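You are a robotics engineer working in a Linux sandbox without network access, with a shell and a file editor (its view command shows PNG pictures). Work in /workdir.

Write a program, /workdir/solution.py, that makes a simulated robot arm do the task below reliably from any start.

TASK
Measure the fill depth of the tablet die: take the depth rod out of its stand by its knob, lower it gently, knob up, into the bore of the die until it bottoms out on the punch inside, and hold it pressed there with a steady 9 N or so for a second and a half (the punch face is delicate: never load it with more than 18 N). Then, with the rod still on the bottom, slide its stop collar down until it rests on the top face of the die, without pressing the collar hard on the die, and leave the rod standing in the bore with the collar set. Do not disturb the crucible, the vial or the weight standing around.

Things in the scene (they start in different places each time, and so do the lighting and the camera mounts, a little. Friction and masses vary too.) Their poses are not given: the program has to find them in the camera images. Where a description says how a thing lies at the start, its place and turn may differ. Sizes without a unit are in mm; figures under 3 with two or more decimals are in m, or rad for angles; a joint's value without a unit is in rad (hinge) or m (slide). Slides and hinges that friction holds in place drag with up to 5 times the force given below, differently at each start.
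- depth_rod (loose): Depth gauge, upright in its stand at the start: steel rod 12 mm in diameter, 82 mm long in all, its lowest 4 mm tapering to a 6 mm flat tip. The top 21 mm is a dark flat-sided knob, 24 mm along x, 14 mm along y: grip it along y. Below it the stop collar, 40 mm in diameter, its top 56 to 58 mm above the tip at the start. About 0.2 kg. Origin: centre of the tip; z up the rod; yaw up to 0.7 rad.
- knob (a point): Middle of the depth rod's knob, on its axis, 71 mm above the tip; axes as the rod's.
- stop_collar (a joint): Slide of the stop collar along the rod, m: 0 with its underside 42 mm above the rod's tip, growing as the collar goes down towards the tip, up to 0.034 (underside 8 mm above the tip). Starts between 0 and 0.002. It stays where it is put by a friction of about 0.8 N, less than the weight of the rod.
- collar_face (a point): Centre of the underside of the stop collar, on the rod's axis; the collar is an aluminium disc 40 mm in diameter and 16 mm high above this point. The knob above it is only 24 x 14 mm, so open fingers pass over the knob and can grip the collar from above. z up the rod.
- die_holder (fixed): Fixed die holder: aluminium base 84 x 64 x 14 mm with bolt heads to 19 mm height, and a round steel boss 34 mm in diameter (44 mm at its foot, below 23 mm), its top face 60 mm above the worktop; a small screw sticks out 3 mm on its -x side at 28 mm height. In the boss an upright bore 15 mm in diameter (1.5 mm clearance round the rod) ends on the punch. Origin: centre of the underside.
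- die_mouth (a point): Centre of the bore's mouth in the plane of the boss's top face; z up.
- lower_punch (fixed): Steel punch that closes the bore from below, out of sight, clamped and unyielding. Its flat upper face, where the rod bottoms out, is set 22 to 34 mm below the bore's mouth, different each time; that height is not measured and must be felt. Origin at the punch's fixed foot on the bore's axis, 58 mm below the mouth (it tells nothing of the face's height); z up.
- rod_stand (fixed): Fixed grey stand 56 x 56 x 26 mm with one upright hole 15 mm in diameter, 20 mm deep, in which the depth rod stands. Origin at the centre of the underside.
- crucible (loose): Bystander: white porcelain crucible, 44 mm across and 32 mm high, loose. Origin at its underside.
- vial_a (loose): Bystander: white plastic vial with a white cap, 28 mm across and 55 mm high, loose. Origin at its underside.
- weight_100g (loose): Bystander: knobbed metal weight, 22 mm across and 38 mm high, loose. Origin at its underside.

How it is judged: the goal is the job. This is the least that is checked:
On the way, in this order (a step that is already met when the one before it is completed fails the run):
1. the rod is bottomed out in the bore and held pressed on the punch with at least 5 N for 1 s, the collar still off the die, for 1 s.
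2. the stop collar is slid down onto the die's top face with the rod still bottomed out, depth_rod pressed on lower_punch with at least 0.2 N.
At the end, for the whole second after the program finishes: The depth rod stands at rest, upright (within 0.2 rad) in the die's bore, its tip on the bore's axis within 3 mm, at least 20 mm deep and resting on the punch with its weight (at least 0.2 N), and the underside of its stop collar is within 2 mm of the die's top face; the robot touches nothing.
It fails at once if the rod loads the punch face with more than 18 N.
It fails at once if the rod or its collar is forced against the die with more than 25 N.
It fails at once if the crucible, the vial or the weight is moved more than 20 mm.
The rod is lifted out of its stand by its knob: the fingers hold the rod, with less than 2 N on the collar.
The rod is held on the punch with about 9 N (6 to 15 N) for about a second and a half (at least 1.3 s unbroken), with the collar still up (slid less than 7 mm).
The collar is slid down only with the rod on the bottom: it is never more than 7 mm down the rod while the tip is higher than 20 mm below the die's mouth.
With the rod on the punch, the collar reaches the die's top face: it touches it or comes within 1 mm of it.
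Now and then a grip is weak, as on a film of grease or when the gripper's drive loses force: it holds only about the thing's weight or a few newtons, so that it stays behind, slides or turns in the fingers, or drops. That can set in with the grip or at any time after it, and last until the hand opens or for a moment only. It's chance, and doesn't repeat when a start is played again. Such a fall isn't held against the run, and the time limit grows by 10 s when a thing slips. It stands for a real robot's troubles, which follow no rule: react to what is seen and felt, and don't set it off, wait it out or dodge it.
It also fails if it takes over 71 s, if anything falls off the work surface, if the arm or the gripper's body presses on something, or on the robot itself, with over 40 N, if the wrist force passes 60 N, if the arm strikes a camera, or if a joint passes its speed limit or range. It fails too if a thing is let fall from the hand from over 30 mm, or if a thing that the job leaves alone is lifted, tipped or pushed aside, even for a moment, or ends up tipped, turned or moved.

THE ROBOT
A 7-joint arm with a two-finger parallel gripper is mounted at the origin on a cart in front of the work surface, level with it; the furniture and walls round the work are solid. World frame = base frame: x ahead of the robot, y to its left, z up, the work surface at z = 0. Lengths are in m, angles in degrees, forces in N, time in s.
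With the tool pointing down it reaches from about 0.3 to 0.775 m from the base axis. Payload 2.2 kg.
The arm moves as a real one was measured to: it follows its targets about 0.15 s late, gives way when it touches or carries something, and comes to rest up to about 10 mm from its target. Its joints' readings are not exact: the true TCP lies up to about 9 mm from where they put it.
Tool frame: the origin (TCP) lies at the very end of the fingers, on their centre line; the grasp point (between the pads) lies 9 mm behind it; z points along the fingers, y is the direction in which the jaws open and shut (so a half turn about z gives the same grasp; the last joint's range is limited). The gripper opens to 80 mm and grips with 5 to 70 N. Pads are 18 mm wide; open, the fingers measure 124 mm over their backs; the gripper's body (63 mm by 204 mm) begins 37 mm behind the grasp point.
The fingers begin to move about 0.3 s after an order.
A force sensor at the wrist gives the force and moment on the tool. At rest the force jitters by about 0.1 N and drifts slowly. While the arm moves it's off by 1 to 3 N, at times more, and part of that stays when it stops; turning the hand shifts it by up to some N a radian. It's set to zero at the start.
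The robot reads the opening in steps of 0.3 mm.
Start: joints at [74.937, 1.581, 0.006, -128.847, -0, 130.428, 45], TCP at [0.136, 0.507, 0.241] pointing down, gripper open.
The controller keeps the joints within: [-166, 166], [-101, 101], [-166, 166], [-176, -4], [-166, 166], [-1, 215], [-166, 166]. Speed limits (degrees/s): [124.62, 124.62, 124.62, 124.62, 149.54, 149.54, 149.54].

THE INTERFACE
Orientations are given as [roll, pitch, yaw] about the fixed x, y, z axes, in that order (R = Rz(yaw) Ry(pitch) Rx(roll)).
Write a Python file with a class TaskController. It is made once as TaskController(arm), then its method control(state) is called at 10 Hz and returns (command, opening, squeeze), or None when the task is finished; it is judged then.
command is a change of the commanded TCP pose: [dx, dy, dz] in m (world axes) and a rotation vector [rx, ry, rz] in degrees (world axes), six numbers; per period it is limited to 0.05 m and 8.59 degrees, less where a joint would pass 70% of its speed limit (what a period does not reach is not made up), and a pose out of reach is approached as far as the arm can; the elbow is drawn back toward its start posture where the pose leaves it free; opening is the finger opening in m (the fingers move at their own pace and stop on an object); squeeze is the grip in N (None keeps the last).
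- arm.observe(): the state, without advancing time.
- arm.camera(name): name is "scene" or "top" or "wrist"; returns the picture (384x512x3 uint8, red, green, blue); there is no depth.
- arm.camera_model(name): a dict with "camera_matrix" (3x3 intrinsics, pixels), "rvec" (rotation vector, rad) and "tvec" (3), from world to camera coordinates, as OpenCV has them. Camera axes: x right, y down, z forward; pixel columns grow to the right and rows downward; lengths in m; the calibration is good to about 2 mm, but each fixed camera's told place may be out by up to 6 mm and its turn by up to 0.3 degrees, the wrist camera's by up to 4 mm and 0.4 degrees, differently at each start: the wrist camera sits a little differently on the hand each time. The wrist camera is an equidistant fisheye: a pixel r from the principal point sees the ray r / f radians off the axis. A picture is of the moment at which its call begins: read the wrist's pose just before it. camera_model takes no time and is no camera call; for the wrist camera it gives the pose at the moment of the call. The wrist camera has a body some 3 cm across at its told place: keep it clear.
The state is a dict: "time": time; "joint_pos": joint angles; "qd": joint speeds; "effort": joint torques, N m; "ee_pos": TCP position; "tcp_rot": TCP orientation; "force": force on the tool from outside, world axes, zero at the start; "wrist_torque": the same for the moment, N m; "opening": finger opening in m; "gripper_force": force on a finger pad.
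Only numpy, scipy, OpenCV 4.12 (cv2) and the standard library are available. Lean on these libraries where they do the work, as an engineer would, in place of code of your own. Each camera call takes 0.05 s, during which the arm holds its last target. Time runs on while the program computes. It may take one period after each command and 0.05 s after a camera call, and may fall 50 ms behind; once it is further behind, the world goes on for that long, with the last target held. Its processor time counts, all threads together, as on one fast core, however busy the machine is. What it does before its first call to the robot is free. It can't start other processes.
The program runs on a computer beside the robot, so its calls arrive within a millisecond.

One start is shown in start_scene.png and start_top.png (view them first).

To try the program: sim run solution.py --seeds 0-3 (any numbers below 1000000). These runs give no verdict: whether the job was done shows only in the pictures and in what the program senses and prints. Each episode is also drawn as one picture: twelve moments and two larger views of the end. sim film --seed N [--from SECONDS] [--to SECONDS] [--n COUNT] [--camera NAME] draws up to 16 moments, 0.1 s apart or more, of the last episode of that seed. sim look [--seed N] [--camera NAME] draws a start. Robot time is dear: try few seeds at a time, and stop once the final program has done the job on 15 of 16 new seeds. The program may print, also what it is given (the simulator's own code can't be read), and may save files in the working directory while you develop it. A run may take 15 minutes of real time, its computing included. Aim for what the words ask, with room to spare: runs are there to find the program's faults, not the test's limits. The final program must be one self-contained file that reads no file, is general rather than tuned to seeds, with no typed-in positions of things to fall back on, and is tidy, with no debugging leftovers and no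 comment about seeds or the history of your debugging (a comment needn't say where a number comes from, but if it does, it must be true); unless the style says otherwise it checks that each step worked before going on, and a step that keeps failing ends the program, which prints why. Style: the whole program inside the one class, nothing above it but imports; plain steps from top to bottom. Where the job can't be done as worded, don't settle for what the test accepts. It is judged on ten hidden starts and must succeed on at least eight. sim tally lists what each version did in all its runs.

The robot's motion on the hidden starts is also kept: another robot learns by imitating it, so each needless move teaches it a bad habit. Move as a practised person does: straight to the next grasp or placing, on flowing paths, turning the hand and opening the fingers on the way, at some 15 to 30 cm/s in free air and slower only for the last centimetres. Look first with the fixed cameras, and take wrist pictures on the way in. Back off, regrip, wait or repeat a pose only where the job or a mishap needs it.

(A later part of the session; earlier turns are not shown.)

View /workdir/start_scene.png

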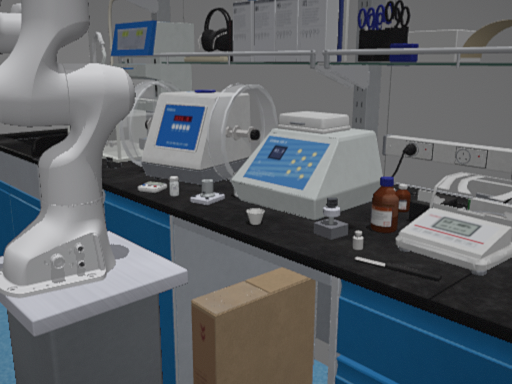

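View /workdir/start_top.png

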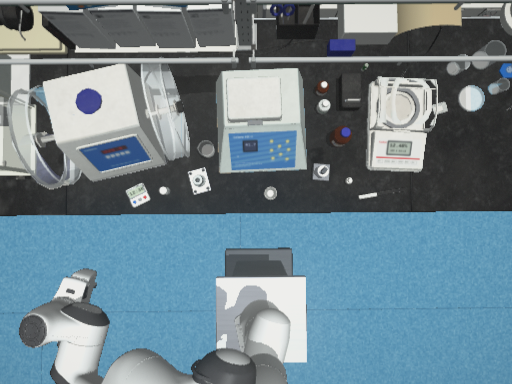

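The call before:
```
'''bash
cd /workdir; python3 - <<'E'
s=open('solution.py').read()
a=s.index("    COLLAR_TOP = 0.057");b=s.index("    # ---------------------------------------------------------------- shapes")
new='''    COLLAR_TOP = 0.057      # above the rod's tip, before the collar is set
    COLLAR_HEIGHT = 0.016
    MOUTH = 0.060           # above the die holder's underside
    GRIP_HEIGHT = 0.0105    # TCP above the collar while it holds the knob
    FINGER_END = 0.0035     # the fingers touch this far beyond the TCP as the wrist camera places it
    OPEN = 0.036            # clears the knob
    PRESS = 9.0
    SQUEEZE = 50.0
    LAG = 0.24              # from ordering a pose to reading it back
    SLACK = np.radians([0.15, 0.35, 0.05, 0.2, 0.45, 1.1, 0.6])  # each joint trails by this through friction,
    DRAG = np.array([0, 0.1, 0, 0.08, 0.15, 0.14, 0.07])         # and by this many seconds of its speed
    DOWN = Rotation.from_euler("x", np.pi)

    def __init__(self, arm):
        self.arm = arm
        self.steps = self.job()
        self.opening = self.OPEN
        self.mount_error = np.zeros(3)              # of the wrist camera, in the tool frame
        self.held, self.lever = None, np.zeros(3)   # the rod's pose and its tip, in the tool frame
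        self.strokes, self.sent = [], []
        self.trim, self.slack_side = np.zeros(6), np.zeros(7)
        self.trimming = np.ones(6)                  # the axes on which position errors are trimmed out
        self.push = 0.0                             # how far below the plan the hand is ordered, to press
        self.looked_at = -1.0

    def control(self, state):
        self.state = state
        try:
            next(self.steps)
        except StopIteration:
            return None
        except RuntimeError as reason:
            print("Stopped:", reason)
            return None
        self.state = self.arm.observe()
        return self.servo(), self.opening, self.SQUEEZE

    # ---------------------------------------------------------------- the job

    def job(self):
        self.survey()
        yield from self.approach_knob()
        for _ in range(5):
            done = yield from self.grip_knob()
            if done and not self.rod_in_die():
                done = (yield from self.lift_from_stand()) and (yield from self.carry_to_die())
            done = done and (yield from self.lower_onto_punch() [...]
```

View /workdir/pics/a.png

```text
seed 0: ran (18.97 s, 0.12 s of it while the program computed)
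  peaks (forces smoothed over 0.04 s; joint_speed as a share of its limit): {'wrist_N': 7.63, 'joint_speed': 0.54}
  printed:
    pads [-0.0021  0.0008 -0.0022] 1.0
    rod 2.67 [ 0.4717 -0.0277  0.0685] [-1.7994  1.8847 49.9619] 0.62
    rod 2.92 [ 0.4727 -0.0281  0.0693] [-0.8748  2.4467 47.4949] 0.70
    rod 3.17 [ 0.4711 -0.0303  0.0656] [-0.3436  2.7425 47.6449] 0.88
    rod 3.42 [ 0.4713 -0.0301  0.0658] [-0.0857  2.5418 47.4965] 0.85
    held 5.17 [-0.8357 -0.4001 11.9811] [1.7677 2.3813 0.24  ] 0.50 True [ 1.5388 -2.1484 68.9048]
    held 5.32 [-0.7985 -0.5139 11.6023] [3.8468 0.8855 0.0496] 0.54 False [ 0.0838 -4.3372 68.467 ]
    held 5.47 [-0.6957 -0.2695 11.8798] [1.4252 2.1934 0.1935] 0.58 False [ 1.49   -1.6799 68.8204]
    held 5.62 [-1.1001 -0.6852 12.6839] [4.2362 2.8477 0.8692] 0.49 True [ 1.7876 -4.8524 69.458 ]
    held 5.77 [-1.2477 -0.7964 12.6468] [4.3247 1.4554 1.1834] 0.50 False [ 0.2844 -5.0639 69.4662]
    held 6.02 [-1.8768 -0.386  12.7422] [-0.061  -1.1146  0.742 ] 0.67 True [-2.9863 -0.3397 69.7314]
    held 6.27 [-1.8244 -0.6944 12.7636] [ 0.0268 -0.8815  0.7142] 0.68 False [-2.701  -0.732  69.7568]
    held 6.52 [-1.6259 -0.521  12.4524] [-0.0677 -0.7215  0.4186] 0.73 False [-2.3441 -0.4589 69.4478]
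    held 6.77 [-1.4186 -0.4786 11.9888] [-0.3785 -1.0576  0.5616] 0.64 False [-2.3441 -0.4589 69.4478]
    held 7.02 [-1.901  -0.1485 12.7452] [ 0.373  -0.7673  0.32  ] 0.75 False [-2.6622 -0.5238 69.7388]
    die 7.02 [0.4525 0.2136 0.0626] [ -0.0085  -0.5184 -19.8066] 0.86 [-0.0042 -0.0539  0.0181]
    held 7.27 [-1.9195 -0.0262 12.7368] [ 0.9566 -1.0585  0.1281] 0.75 False [-2.6622 -0.5238 69.7388]
    die 7.27 [0.4528 0.2139 0.063 ] [  0.1431  -0.3255 -20.018 ] 0.85 [-0.0046 -0.0132  0.0192]
    held 7.52 [-1.8455 -0.1714 12.59  ] [ 0.5187 -1.6013  0.0642] 0.61 False [-2.6622 -0.5238 69.7388]
    die 7.52 [0.4526 0.2138 0.0627] [  0.5749  -0.418  -19.9205] 0.83 [-0.0014  0.0006  0.0206]
    held 7.77 [-1.874  -0.0275 12.3813] [ 0.8963 -2.899  -0.0086] 0.53 False [-2.6622 -0.5238 69.7388]
    die 7.77 [0.4525 0.2139 0.0628] [  0.567   -0.4869 -19.9146] 0.84 [0.0007 0.0007 0.0161]
    held 8.02 [-1.6125  0.0207 11.9293] [ 0.0708 -4.0425  0.2893] 0.67 True [-5.6304 -0.0701 68.7874]
    die 8.02 [0.4525 0.2141 0.0628] [  0.515   -0.4966 -19.898 ] 0.82 [-0.0034 -0.0013  0.0048]
    in 8.82 [ 0.4895 -0.6462  3.6059] [ 0.3525 -0.3882 -2.0992]
    held 8.93 [-1.6905 -0.3637 12.5992] [ 0.0692 -1.2592  0.2362] 0.63 False [-5.6304 -0.0701 68.7874]
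    in 8.93 [-0.1196 -0.973   4.5407] [ 0.2914 -0.196  -0.373 ]
    in 9.07 [-4.5226 -3.0952  1.5257] [-0.0922 -0.6932 -1.2103]
    held 9.18 [-1.3574 -0.2263 11.7596] [-0.8687 -3.6944  0.2921] 0.62 False [-5.6304 -0.0701 68.7874]
    in 9.18 [-7.0009 -4.2523 -0.2621] [-0.0189 -0.3715 -1.2555]
    in 9.32 [-6.0747 -3.4853 -1.9829] [ 0.4389 -0.041  -0.8061]
    held 9.43 [-1.8144 -0.4316 12.762 ] [ 0.2198 -1.0481  0.274 ] 0.56 True [-2.856  -0.6552 69.7521]
    in 9.43 [-2.1733 -2.1194 -4.3464] [ 0.2438  0.0315 -0.5057]
    in 9.57 [-0.6908 -0.717  -7.5187] [ 0.0398  0.1812 -1.1126]
    held 9.68 [-1.6987 -0.3643 12.5908] [ 2.0948 -0.8782  0.1999] 0.57 False [-2.5644 -2.4509 69.546 ]
    in 9.68 [-0.057   1.3703 -9.552 ] [-0.0331 -0.4738 -0.7775]
    in 9.82 [  1.1474   1.8791 -12.7798] [ 0.038  -0.1373 -1.0633]
    held 9.93 [-2.     -0.5515 12.1217] [ 0.061  -4.6543 -0.1816] 0.63 True [-6.6253 -0.5975 68.9337]
    in 9.93 [ -2.4401   0.1107 -14.421 ] [-0.209  -0.1186 -0.9467]
    in 10.07 [ -1.5372   0.4359 -17.4666] [-0.353   0.2466 -1.131 ]
    held 10.18 [-1.8056 -0.2882 11.2405] [-0.2613 -5.5136 -0.1556] 0.69 False [-7.2815 -0.0134 67.9762]
    in 10.18 [ -2.0508  -0.0687 -18.0448] [-0.1187  0.105  -1.0965]
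    in 10.32 [ -1.5298   0.0711 -18.6219] [-0.0944 -0.0797 -0.8216]
    held 10.43 [-2.0852 -0.4043 11.4355] [-0.7863 -5.7739 -0.1709] 0.71 False [-7.8166  0.395  68.141 ]
    in 10.43 [ -2.0499  -0.3038 -19.2809] [-0.0843 -0.0792 -0.7725]
    in 10.57 [ -1.9652  -0.1476 -20.7178] [-0.2751 -0.1243 -0.8136]
    held 10.68 [-2.0419 -0.4222 11.5375] [-1.0561 -5.6059  0.1204] 0.67 False [-7.8166  0.395  68.141 ]
    in 10.68 [ -1.9633  -0.1812 -21.8082] [-0.1391 -0.1914 -0.7132]
    in 10.82 [ -1.8837  -0.1374 -23.4023] [-0.3269 -0.3417 -0.9011]
    held 10.93 [-2.3183 -0.4802 11.7359] [-1.3734 -5.8233 -0.0134] 0.60 False [-7.8166  0.395  68.141 ]
    in 10.93 [ -1.6331  -0.0502 -24.0001] [-0.0112 -0.0655 -0.5734]
    in 11.07 [ -1.0728   0.0298 -24.0429] [-0.5291 -0.238   1.246 ]
    held 11.18 [-2.5217 -0.4243 11.7433] [-0.7351 -6.2974  0.0782] 0.64 False [-7.8166  0.395  68.141 ]
    in 11.18 [ -1.0306   0.0225 -24.0652] [-0.6473 -0.3297  1.6697]
    in 11.32 [ -0.6946   0.1236 -24.1409] [-0.8502 -0.5508  3.3873]
    held 11.43 [-2.8337 -0.5685 11.9642] [-0.7757 -6.6966  0.051 ] 0.67 False [-7.8166  0.395  68.141 ]
    press 11.43 [ -0.6062   0.1199 -24.1483] [-0.7318 -0.4606  3.3976]
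    press 11.57 [ -0.5973   0.1055 -24.1431] [-0.8153 -0.4195  3.5167]
    held 11.68 [-2.8373 -0.5552 12.0083] [-1.0133 -6.3945 -0.0193] 0.65 False [-7.8166  0.395  68.141 ]
    press 11.68 [ -0.5973   0.104  -24.1757] [-0.8409 -0.5722  4.0589]
    press 11.82 [ -0.3066   0.1482 -24.25  ] [-0.6931 -0.5019  5.0044]
    held 11.93 [-3.0658 -0.45   11.7593] [-1.1177 -6.7556  0.219 ] 0.69 False [-7.8166  0.395  68.141 ]
    press 11.93 [ -0.0696   0.2009 -24.3182] [-0.5567 -0.6538  5.7381]
    press 12.07 [  0.3471   0.2595 -24.472 ] [-0.4559 -0.5454  6.1539]
    held 12.18 [-3.2739 -0.5402 11.6199] [-0.8096 -7.0626 -0.1693] 0.71 False [-7.8166  0.395  68.141 ]
    press 12.18 [  0.4958   0.2902 -24.5329] [-0.8063 -0.8062  6.9754]
    press 12.32 [  0.4897   0.2888 -24.5481] [-0.9076 -0.7129  7.3266]
    held 12.43 [-3.2286 -0.4946 11.5102] [-1.0593 -7.4199 -0.1888] 0.74 False [-10.5849   0.5834  68.0233]
    press 12.43 [ -2.2692   0.1094 -24.6605] [-0.9749 -0.7135  7.6721]
    press 12.57 [ -2.2645   0.1239 -24.6638] [-1.0362 -0.8187  8.0778]
    held 12.68 [-3.0774 -0.5242 11.3364] [-0.9258 -7.5928 -0.2076] 0.78 False [-10.6045   0.4241  67.8292]
    press 12.68 [ -2.2839   0.279  -24.4791] [-1.0966 -0.8242  8.1879]
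    press 12.82 [ -2.2734   0.2743 -24.4726] [-1.1118 -0.7983  8.3454]
    held 12.93 [-3.1911 -0.5147 11.4454] [-1.1382 -7.3922 -0.2202] 0.70 False [-10.6045   0.4241  67.8292]
    press 12.93 [ -2.2679   0.2758 -24.4772] [-1.1649 -0.817   8.4124]
    press 13.07 [ -2.2635   0.2811 -24.4794] [-1.1109 -0.8475  8.3871]
    held 13.18 [-3.2038 -0.5065 11.467 ] [-1.0414 -7.5343 -0.2345] 0.72 False [-10.6045   0.4241  67.8292]
    press 13.18 [ -2.2608   0.2682 -24.4787] [-1.2047 -0.8307  8.5622]
    press 13.32 [ -2.2634   0.2754 -24.4911] [-1.2506 -0.9125  8.5758]
    held 13.43 [-3.1562 -0.493  11.3836] [-1.0219 -7.632  -0.2132] 0.78 False [-10.6045   0.4241  67.8292]
    press 13.43 [ -2.2565   0.2716 -24.4882] [-1.2564 -0.842   8.7064]
    press 13.57 [ -2.2504   0.2637 -24.486 ] [-1.2741 -0.9114  8.6494]
    held 13.68 [-3.1785 -0.5267 11.4064] [-1.0249 -7.6495 -0.2084] 0.74 False [-10.6045   0.4241  67.8292]
    press 13.68 [ -2.2528   0.2618 -24.491 ] [-1.3465 -0.8078  8.7439]
    Bottomed out about 24 mm below the mouth and held at 8.7 N.
    collar 14.32 26.1 -0.07 0.00 [5.4716 1.0683]
    collar 14.43 25.7 0.12 0.00 [5.2243 0.9794]
    collar 14.53 23.0 0.15 0.12 [ 2.8283 -0.2424]
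    collar 14.62 19.4 -0.44 0.15 [ 0.1823 -1.5732]
    collar 14.72 16.5 1.13 -0.44 [-0.9943 -2.1028]
    collar 14.82 15.1 1.64 1.13 [ 0.185  -1.5271]
    collar 14.93 13.5 1.38 1.64 [ 1.3294 -0.961 ]
    collar 15.03 10.9 1.39 1.38 [ 1.9974 -0.6193]
    collar 15.12 8.1 1.56 1.39 [ 2.5527 -0.2878]
    collar 15.22 5.7 1.59 1.56 [3.1974 0.0373]
    collar 15.32 4.1 1.24 1.59 [3.9089 0.2666]
    collar 15.43 3.0 1.45 1.24 [4.4468 0.3769]
    collar 15.53 2.5 1.03 1.45 [4.9375 0.6546]
    collar 15.62 2.9 0.01 1.03 [5.6131 1.4722]
    collar 15.72 3.3 -0.12 1.03 [6.0442 2.432 ]
    collar 15.82 3.4 -0.30 1.03 [6.3333 2.9867]
    collar 15.93 3.0 0.16 1.03 [6.2925 2.7873]
    collar 16.02 2.8 0.92 0.16 [6.4072 2.2644]
    collar 16.12 2.6 1.46 0.16 [6.47   1.8853]
    collar 16.23 2.5 1.92 0.16 [6.4377 1.8191]
    die 17.62 [0.4519 0.2136 0.0637] [  0.8742  -1.3096 -19.7933] 0.52 [0.003  0.0008 0.0961]
    final [-1.8545 -1.0078 21.1353] [ 0.2537 -0.0862  0.0037] 0.4888888888888889
seed 0 drawn, picture: /workdir/pics/film_16_0.png
1 run
2.07 [350.6 162.7 180.6] err [-0.9 -2.5  2.4  0.4 -0.7  2.1] trim [-1.2 -1.2  0.3  0.2  0.0 -0.6] F [ 0.5 -0.7 -0.1] 36.1 0 approach_knob/wait
2.17 [365.1 136.8 174.4] err [-2.5 -2.8  0.8  0.4 -0.8  2.0] trim [-1.1 -1.1  0.3  0.2  0.1 -0.7] F [-0.7 -0.4 -0.9] 36.1 0 approach_knob/wait
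2.27 [382.6 112.2 170.4] err [-0.6 -2.7  1.4  0.1 -1.2  1.9] trim [-1.0 -1.1  0.2  0.2  0.1 -0.8] F [-0.0  0.3  0.4] 36.1 0 approach_knob/wait
2.37 [399.9  88.9 167.5] err [ 1.9 -2.6  2.8 -0.1 -1.3  1.6] trim [-1.1 -1.0  0.1  0.2  0.2 -0.8] F [ 0.0 -0.2 -0.3] 36.1 0 approach_knob/wait
2.47 [414.7  67.2 163.7] err [ 2.8 -2.3  3.0  0.1 -1.0  0.8] trim [-1.2 -0.9 -0.1  0.2  0.2 -0.9] F [0.5 0.0 0.1] 36.1 0 approach_knob/wait
2.57 [427.9  46.9 159.4] err [ 3.1 -2.3  2.4  0.4 -0.7 -0.0] trim [-1.4 -0.8 -0.3  0.1  0.3 -0.9] F [ 0.6 -0.6  0.3] 36.1 0 approach_knob/wait
2.67 [444.6  19.8 153.1] err [  8.3 -11.1  -0.5   0.4  -0.3  -1.5] trim [-1.8 -0.5 -0.5  0.1  0.3 -0.7] F [ 0.5 -0.4 -0.4] 36.1 0 approach_knob
2.82 [453.1   5.8 149.5] err [ 1.8 -1.3  0.2  0.3 -0.2 -1.1] trim [-2.0 -0.4 -0.5  0.0  0.3 -0.6] F [ 0.7 -0.6 -0.2] 36.1 0 approach_knob
2.92 [463.1 -11.6 145.5] err [ 0.9 -1.1 -0.6  0.2 -0.1 -1.0] trim [-2.1 -0.3 -0.3 -0.0  0.4 -0.3] F [ 1.1  0.4 -0.4] 36.1 0 approach_knob
3.07 [467.7 -22.4 142.9] err [ 0.2 -3.1 -0.4  0.0 -0.0 -1.3] trim [-2.1  0.7 -0.3 -0.0  0.4  0.1] F [ 0.9 -0.8  0.0] 36.1 0 approach_knob
3.17 [470.3 -28.9 138.1] err [-1.2 -2.6 -0.6 -0.1  0.1 -1.1] trim [-1.5  1.5 -0.1  0.0  0.3  0.5] F [ 0.3 -0.5 -0.3] 36.1 0 approach_knob
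3.32 [470.6 -29.0 134.1] err [-1.6 -1.8 -0.5 -0.2  0.2 -0.8] trim [-1.0  2.0 -0.0  0.1  0.3  0.7] F [ 0.4 -0.8 -0.1] 36.1 0 approach_knob
3.42 [471.4 -27.2 125.9] err [-1.0  0.8 -0.3 -0.1  0.0 -0.6] trim [-0.7  1.4 -0.1  0.1  0.3  0.9] F [-0.2 -0.0  0.6] 36.1 0 approach_knob
3.57 [471.2 -27.3 117.4] err [-1.0  1.2 -1.4 -0.1  0.1 -0.4] trim [-0.4  1.1  0.2  0.2  0.2  1.0] F [ 0.3 -0.5 -0.1] 36.1 0 approach_knob
3.67 [470.6 -28.6 108.8] err [-1.2  0.8  0.7 -0.1  0.2 -0.3] trim [0.1 1.0 0.9 0.2 0.2 1.1] F [ 0.0  0.0 -0.1] 36.1 0 grip_knob
3.77 [469.8 -30.2  99.6] err [-1.9 -0.6 -3.7 -0.2  0.3 -0.2] trim [0.7 1.5 2.1 0.3 0.1 1.1] F [ 0.3 -0.4 -0.2] 36.1 0 grip_knob
3.87 [469.3 -31.3  92.3] err [-2.2 -1.5 -5.5 -0.3  0.3 -0.1] trim [ 1.4  2.0  3.5  0.4 -0.0  1.1] F [ 0.4 -0.1 -0.7] 36.1 0 grip_knob
3.97 [469.7 -31.1  87.9] err [-1.8 -1.3 -4.0 -0.3  0.1  0.1] trim [ 1.8  2.3  4.3  0.5 -0.0  1.1] F [-0.1 -0.1 -0.6] 36.1 0 grip_knob
4.07 [471.2 -30.2  85.8] err [-0.4 -0.4 -0.9 -0.2 -0.1  0.2] trim [1.7 2.2 4.0 0.5 0.0 1.0] F [0.2 0.1 0.2] 36.1 0 grip_knob
4.17 [472.5 -29.3  84.6] err [ 0.9  0.4  2.2 -0.1 -0.2  0.3] trim [1.2 2.0 3.0 0.5 0.1 0.9] F [ 0.3 -0.1  0.0] 36.1 0 grip_knob
4.27 [472.8 -28.9  83.1] err [ 1.2  0.9  4.0 -0.0 -0.2  0.4] trim [0.9 1.7 1.6 0.5 0.1 0.8] F [ 0.6 -0.2  0.0] 36.1 0 grip_knob
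4.37 [472.3 -28.7  81.3] err [ 0.7  1.0  4.2  0.1 -0.0  0.4] trim [0.8 1.4 0.4 0.5 0.1 0.7] F [-0.1 -0.0 -0.6] 36.1 0 grip_knob
4.47 [471.8 -28.5  79.9] err [0.2 1.2 3.5 0.2 0.1 0.3] trim [ 0.8  1.0 -0.5  0.4  0.1  0.6] F [ 0.2  0.1 -0.4] 36.1 0 grip_knob
4.57 [471.6 -28.3  79.3] err [0.1 1.4 2.9 0.3 0.1 0.3] trim [ 0.8  0.6 -1.2  0.3  0.1  0.5] F [ 0.4 -0.0 -0.1] 36.1 0 grip_knob
4.67 [471.7 -28.5  78.7] err [0.1 1.3 2.3 0.4 0.0 0.2] trim [ 0.7  0.2 -1.8  0.2  0.1  0.4] F [ 0.1 -0.3 -0.2] 36.1 0 grip_knob
4.77 [471.8 -28.8  77.9] err [0.2 1.0 1.6 0.5 0.0 0.2] trim [ 0.7 -0.0 -2.2  0.0  0.1  0.4] F [ 0.0 -0.3 -0.0] 36.1 0 grip_knob
4.87 [471.8 -29.0  77.1] err [ 0.2  0.8  0.8  0.5 -0.0  0.1] trim [ 0.6 -0.2 -2.3 -0.1  0.1  0.4] F [ 0.2 -0.2 -0.1] 29.7 0 grip_knob
4.97 [471.8 -29.0  76.4] err [ 0.3  0.7  0.1  0.5 -0.1  0.1] trim [ 0.6 -0.2 -2.3 -0.1  0.1  0.4] F [ 0.2 -0.0 -0.1] 20.3 0 grip_knob
5.07 [471.9 -29.2  76.1] err [ 0.4  0.6 -0.2  0.5 -0.1  0.3] trim [ 0.6 -0.2 -2.3 -0.1  0.1  0.4] F [-0.3  0.3  1.1] 13.6 50 grip_knob
5.17 [472.1 -29.1  76.1] err [ 0.6  0.6 -0.2  0.5 -0.1  0.6] trim [ 0.1 -0.8 -0.0 -0.6  0.1 -0.2] F [-1.2 -0.1  3.0] 13.6 50 lift_from_stand
5.32 [472.5 -29.1  76.2] err [ 0.9  0.6 -0.3  0.3 -0.1  0.7] trim [-0.1 -0.7 -0.0 -0.5  0.1 -0.3] F [-1.0  0.1  3.0] 13.6 50 lift_from_stand
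5.47 [472.1 -27.7  76.7] err [ 0.0  1.4 -6.1 -0.4  0.2  0.4] trim [ 0.1 -1.2 -0.0 -0.3  0.0 -0.5] F [ 0.4 -0.3 -2.1] 13.6 50 lift_from_stand
5.62 [472.3 -27.1  84.6] err [ 0.2  2.0 -8.7 -0.5  0.5  0.5] trim [ 0.2 -1.7 -0.0 -0.1 -0.2 -0.7] F [ 0.5 -1.6 -3.5] 13.6 50 lift_from_stand
5.77 [472.9 -26.6 100.8] err [ 0.8  2.5 -6.0 -0.2  0.6  0.4] trim [ 0.1 -2.7  2.1 -0.1 -0.4 -0.8] F [ 0.6 -0.7 -2.7] 13.6 50 carry_to_die
5.92 [473.3 -25.6 113.5] err [ 1.4  1.3 -7.9  0.1  0.5  0.8] trim [-0.0 -3.6  2.3 -0.2 -0.5 -1.0] F [ 0.7 -0.7 -1.9] 13.6 50 carry_to_die
6.02 [473.1 -21.2 132.0] err [ 1.5  1.4  1.0  0.3  0.5 -0.4] trim [-0.2 -3.6  2.1 -0.2 -0.7 -0.8] F [ 0.2 -0.6 -2.3] 13.6 50 carry_to_die
6.17 [472.2 -13.9 142.6] err [ 1.4 -2.5  2.5  0.3  0.4 -0.5] trim [-0.2 -3.3  1.9 -0.3 -0.7 -0.8] F [ 0.1 -1.1 -1.2] 13.6 50 carry_to_die
6.27 [470.9   8.9 152.5] err [ 1.8 -2.9  2.2  0.1  0.0 -1.5] trim [-0.2 -2.7  1.6 -0.3 -0.7 -0.6] F [-0.9 -2.6 -2.5] 13.6 50 carry_to_die
6.42 [472.7  30.5 158.5] err [ 5.0 -2.6  3.9 -0.1 -0.6 -1.1] trim [-0.5 -2.5  1.4 -0.3 -0.7 -0.6] F [-0.4  1.0 -2.1] 13.6 50 carry_to_die
6.52 [470.1  61.7 159.3] err [ 4.6 -4.4  3.2 -0.2 -0.7 -1.5] trim [-1.2 -1.7  1.1 -0.2 -0.6 -0.4] F [-0.4 -2.2 -2.3] 13.6 50 carry_to_die
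6.67 [465.1  84.8 158.3] err [ 1.5 -5.5  2.2 -0.2 -0.5 -0.6] trim [-1.4 -1.4  0.9 -0.2 -0.6 -0.4] F [ 1.3  0.4 -2.5] 13.6 50 carry_to_die
6.77 [455.1 117.7 153.7] err [-6.0 -5.9 -2.3 -0.2  0.1 -0.9] trim [-0.6 -0.4  1.3 -0.2 -0.6 -0.3] F [ 0.6 -1.9 -2.7] 13.6 50 carry_to_die
6.92 [450.4 141.0 150.8] err [-9.0 -5.4 -5.0 -0.2  0.3 -0.2] trim [-0.0  0.0  1.6 -0.2 -0.6 -0.3] F [-1.3  1.0 -2.3] 13.6 50 carry_to_die
7.02 [450.2 170.2 151.0] err [-7.1 -5.0 -4.6 -0.0  0.2 -0.5] trim [ 1.2  1.1  2.4 -0.2 -0.6 -0.3] F [ 0.3 -1.3 -2.3] 13.6 50 carry_to_die
7.17 [450.1 188.4 151.7] err [-5.9 -3.4 -3.8  0.1  0.2 -0.0] trim [ 2.0  1.6  2.9 -0.2 -0.7 -0.3] F [ 0.6  1.8 -1.2] 13.6 50 carry_to_die
7.27 [450.5 205.4 152.3] err [-4.4 -2.8 -3.6  0.1  0.2  0.2] trim [ 3.6  2.7  4.3 -0.3 -0.7 -0.4] F [ 0.2  0.2 -2.6] 13.6 50 carry_to_die
7.42 [450.8 212.2 152.5] err [-3.6 -1.2 -2.9  0.1  0.1  0.5] trim [ 4.7  2.7  5.1 -0.3 -0.8 -0.6] F [-0.0  0.6 -2.5] 13.6 50 carry_to_die
7.52 [454.0 214.2 153.5] err [-0.3  0.8  0.6  0.1 -0.2  0.6] trim [ 4.3  2.3  4.3 -0.4 -0.6 -0.8] F [ 0.8 -0.5 -2.5] 13.6 50 carry_to_die
7.67 [455.1 214.5 152.4] err [ 0.7  1.2  2.5  0.1 -0.2  0.6] trim [ 4.0  1.8  3.5 -0.4 -0.6 -1.0] F [ 0.7 -0.2 -2.3] 13.6 50 carry_to_die
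7.77 [454.6 213.8 145.8] err [ 0.2  0.4  0.8 -0.0  0.0  0.4] trim [ 4.1  1.8  3.4 -0.4 -0.6 -1.1] F [ 0.5 -0.3 -2.0] 13.6 50 carry_to_die
7.92 [454.3 213.2 140.1] err [-0.1 -0.2 -1.6 -0.1  0.3  0.3] trim [ 4.3  2.0  4.2 -0.3 -0.7 -1.2] F [ 0.5  0.2 -2.5] 13.6 50 carry_to_die
8.02 [454.3 212.8 135.2] err [ 0.0 -0.4 -3.1 -0.2  0.4  0.0] trim [ 5.2  2.3  5.3 -0.3 -0.9 -1.2] F [ 0.4 -0.8 -2.9] 13.6 50 carry_to_die
8.22 [454.8 213.0 135.4] err [ 0.8 -0.5 -1.9 -0.1  1.0 -0.0] trim [ 6.0  2.4  5.8 -0.2 -1.2 -1.2] F [-0.2 -0.6 -2.8] 13.6 50 lower_onto_punch/line_up
8.32 [459.7 214.3 137.6] err [6.0 0.6 0.4 0.1 0.4 0.1] trim [ 3.7  1.9  5.3 -0.3 -0.9 -1.2] F [ 0.6 -1.6 -1.9] 13.6 50 lower_onto_punch/line_up
8.43 [465.7 215.6 140.1] err [12.1  1.9  3.0  0.1 -1.1  0.2] trim [-1.0  1.2  4.0 -0.3 -0.4 -1.3] F [ 1.3 -0.6 -1.6] 13.6 50 lower_onto_punch/line_up
8.53 [465.8 215.9 139.8] err [12.4  2.0  2.8  0.0 -1.3  0.2] trim [-4.1  0.7  3.5 -0.3 -0.1 -1.3] F [ 1.1 -0.2 -2.2] 13.6 50 lower_onto_punch/line_up
8.62 [460.7 215.5 137.3] err [ 7.4  1.6  0.4 -0.2 -0.6  0.2] trim [-5.3  0.5  3.8 -0.2 -0.1 -1.4] F [ 0.3 -1.3 -3.0] 13.6 50 lower_onto_punch/line_up
8.72 [456.0 214.7 135.5] err [ 2.7  0.7 -1.3 -0.3 -0.1  0.2] trim [-5.5  0.5  4.4 -0.1 -0.1 -1.4] F [ 0.6 -0.5 -2.5] 13.6 50 lower_onto_punch/line_up
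8.82 [453.7 213.8 135.4] err [ 0.5 -0.2 -1.4 -0.4 -0.0  0.2] trim [-5.5  0.5  4.4 -0.1 -0.1 -1.4] F [ 0.4 -0.5 -3.1] 13.6 50 lower_onto_punch/feel_down
8.93 [452.4 213.2 136.1] err [-0.8 -0.8 -0.8 -0.4 -0.0  0.2] trim [-5.1  1.2  4.4  0.1 -0.1 -1.5] F [ 0.6 -0.5 -1.7] 13.6 50 lower_onto_punch/feel_down
9.07 [449.1 211.6 133.4] err [-4.1 -2.4 -1.4 -0.5  0.3  0.2] trim [-3.0  2.4  4.4  0.2 -0.3 -1.6] F [ 0.2 -1.0 -2.5] 13.6 50 lower_onto_punch/feel_down
9.18 [446.8 210.5 131.2] err [-6.4 -3.5 -1.6 -0.6  0.5  0.2] trim [-0.5  3.9  4.4  0.5 -0.5 -1.7] F [ 0.3 -0.7 -2.6] 13.6 50 lower_onto_punch/feel_down
9.32 [447.6 211.1 129.9] err [-5.7 -2.9  0.1 -0.5  0.3  0.2] trim [ 1.2  4.9  4.4  0.6 -0.5 -1.7] F [ 0.7 -0.4 -2.1] 13.6 50 lower_onto_punch/feel_down
9.43 [448.9 212.0 127.5] err [-4.4 -2.0 -0.3 -0.2  0.0  0.2] trim [ 2.6  5.6  4.4  0.7 -0.5 -1.8] F [ 0.5 -0.3 -1.8] 13.6 50 lower_onto_punch/feel_down
9.57 [449.5 212.8 125.1] err [-3.7 -1.2  0.3 -0.1 -0.2  0.2] trim [ 3.7  5.9  4.4  0.7 -0.5 -1.9] F [ 0.3 -0.1 -2.4] 13.6 50 lower_onto_punch/feel_down
9.68 [450.5 213.2 122.0] err [-2.8 -0.8 -0.8 -0.0 -0.1  0.1] trim [ 4.5  6.1  4.4  0.7 -0.4 -1.9] F [ 0.3 -0.8 -2.1] 13.6 50 lower_onto_punch/feel_down
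9.82 [451.2 213.5 119.6] err [-2.0 -0.5 -0.1 -0.0 -0.0  0.0] trim [ 5.1  6.3  4.4  0.7 -0.4 -1.9] F [ 0.3 -0.5 -2.4] 13.6 50 lower_onto_punch/feel_down
9.93 [452.2 213.7 116.8] err [-1.0 -0.3 -0.9 -0.0  0.1 -0.1] trim [ 5.4  6.4  4.4  0.7 -0.5 -1.9] F [ 0.1 -0.4 -2.3] 13.6 50 lower_onto_punch/feel_down
```

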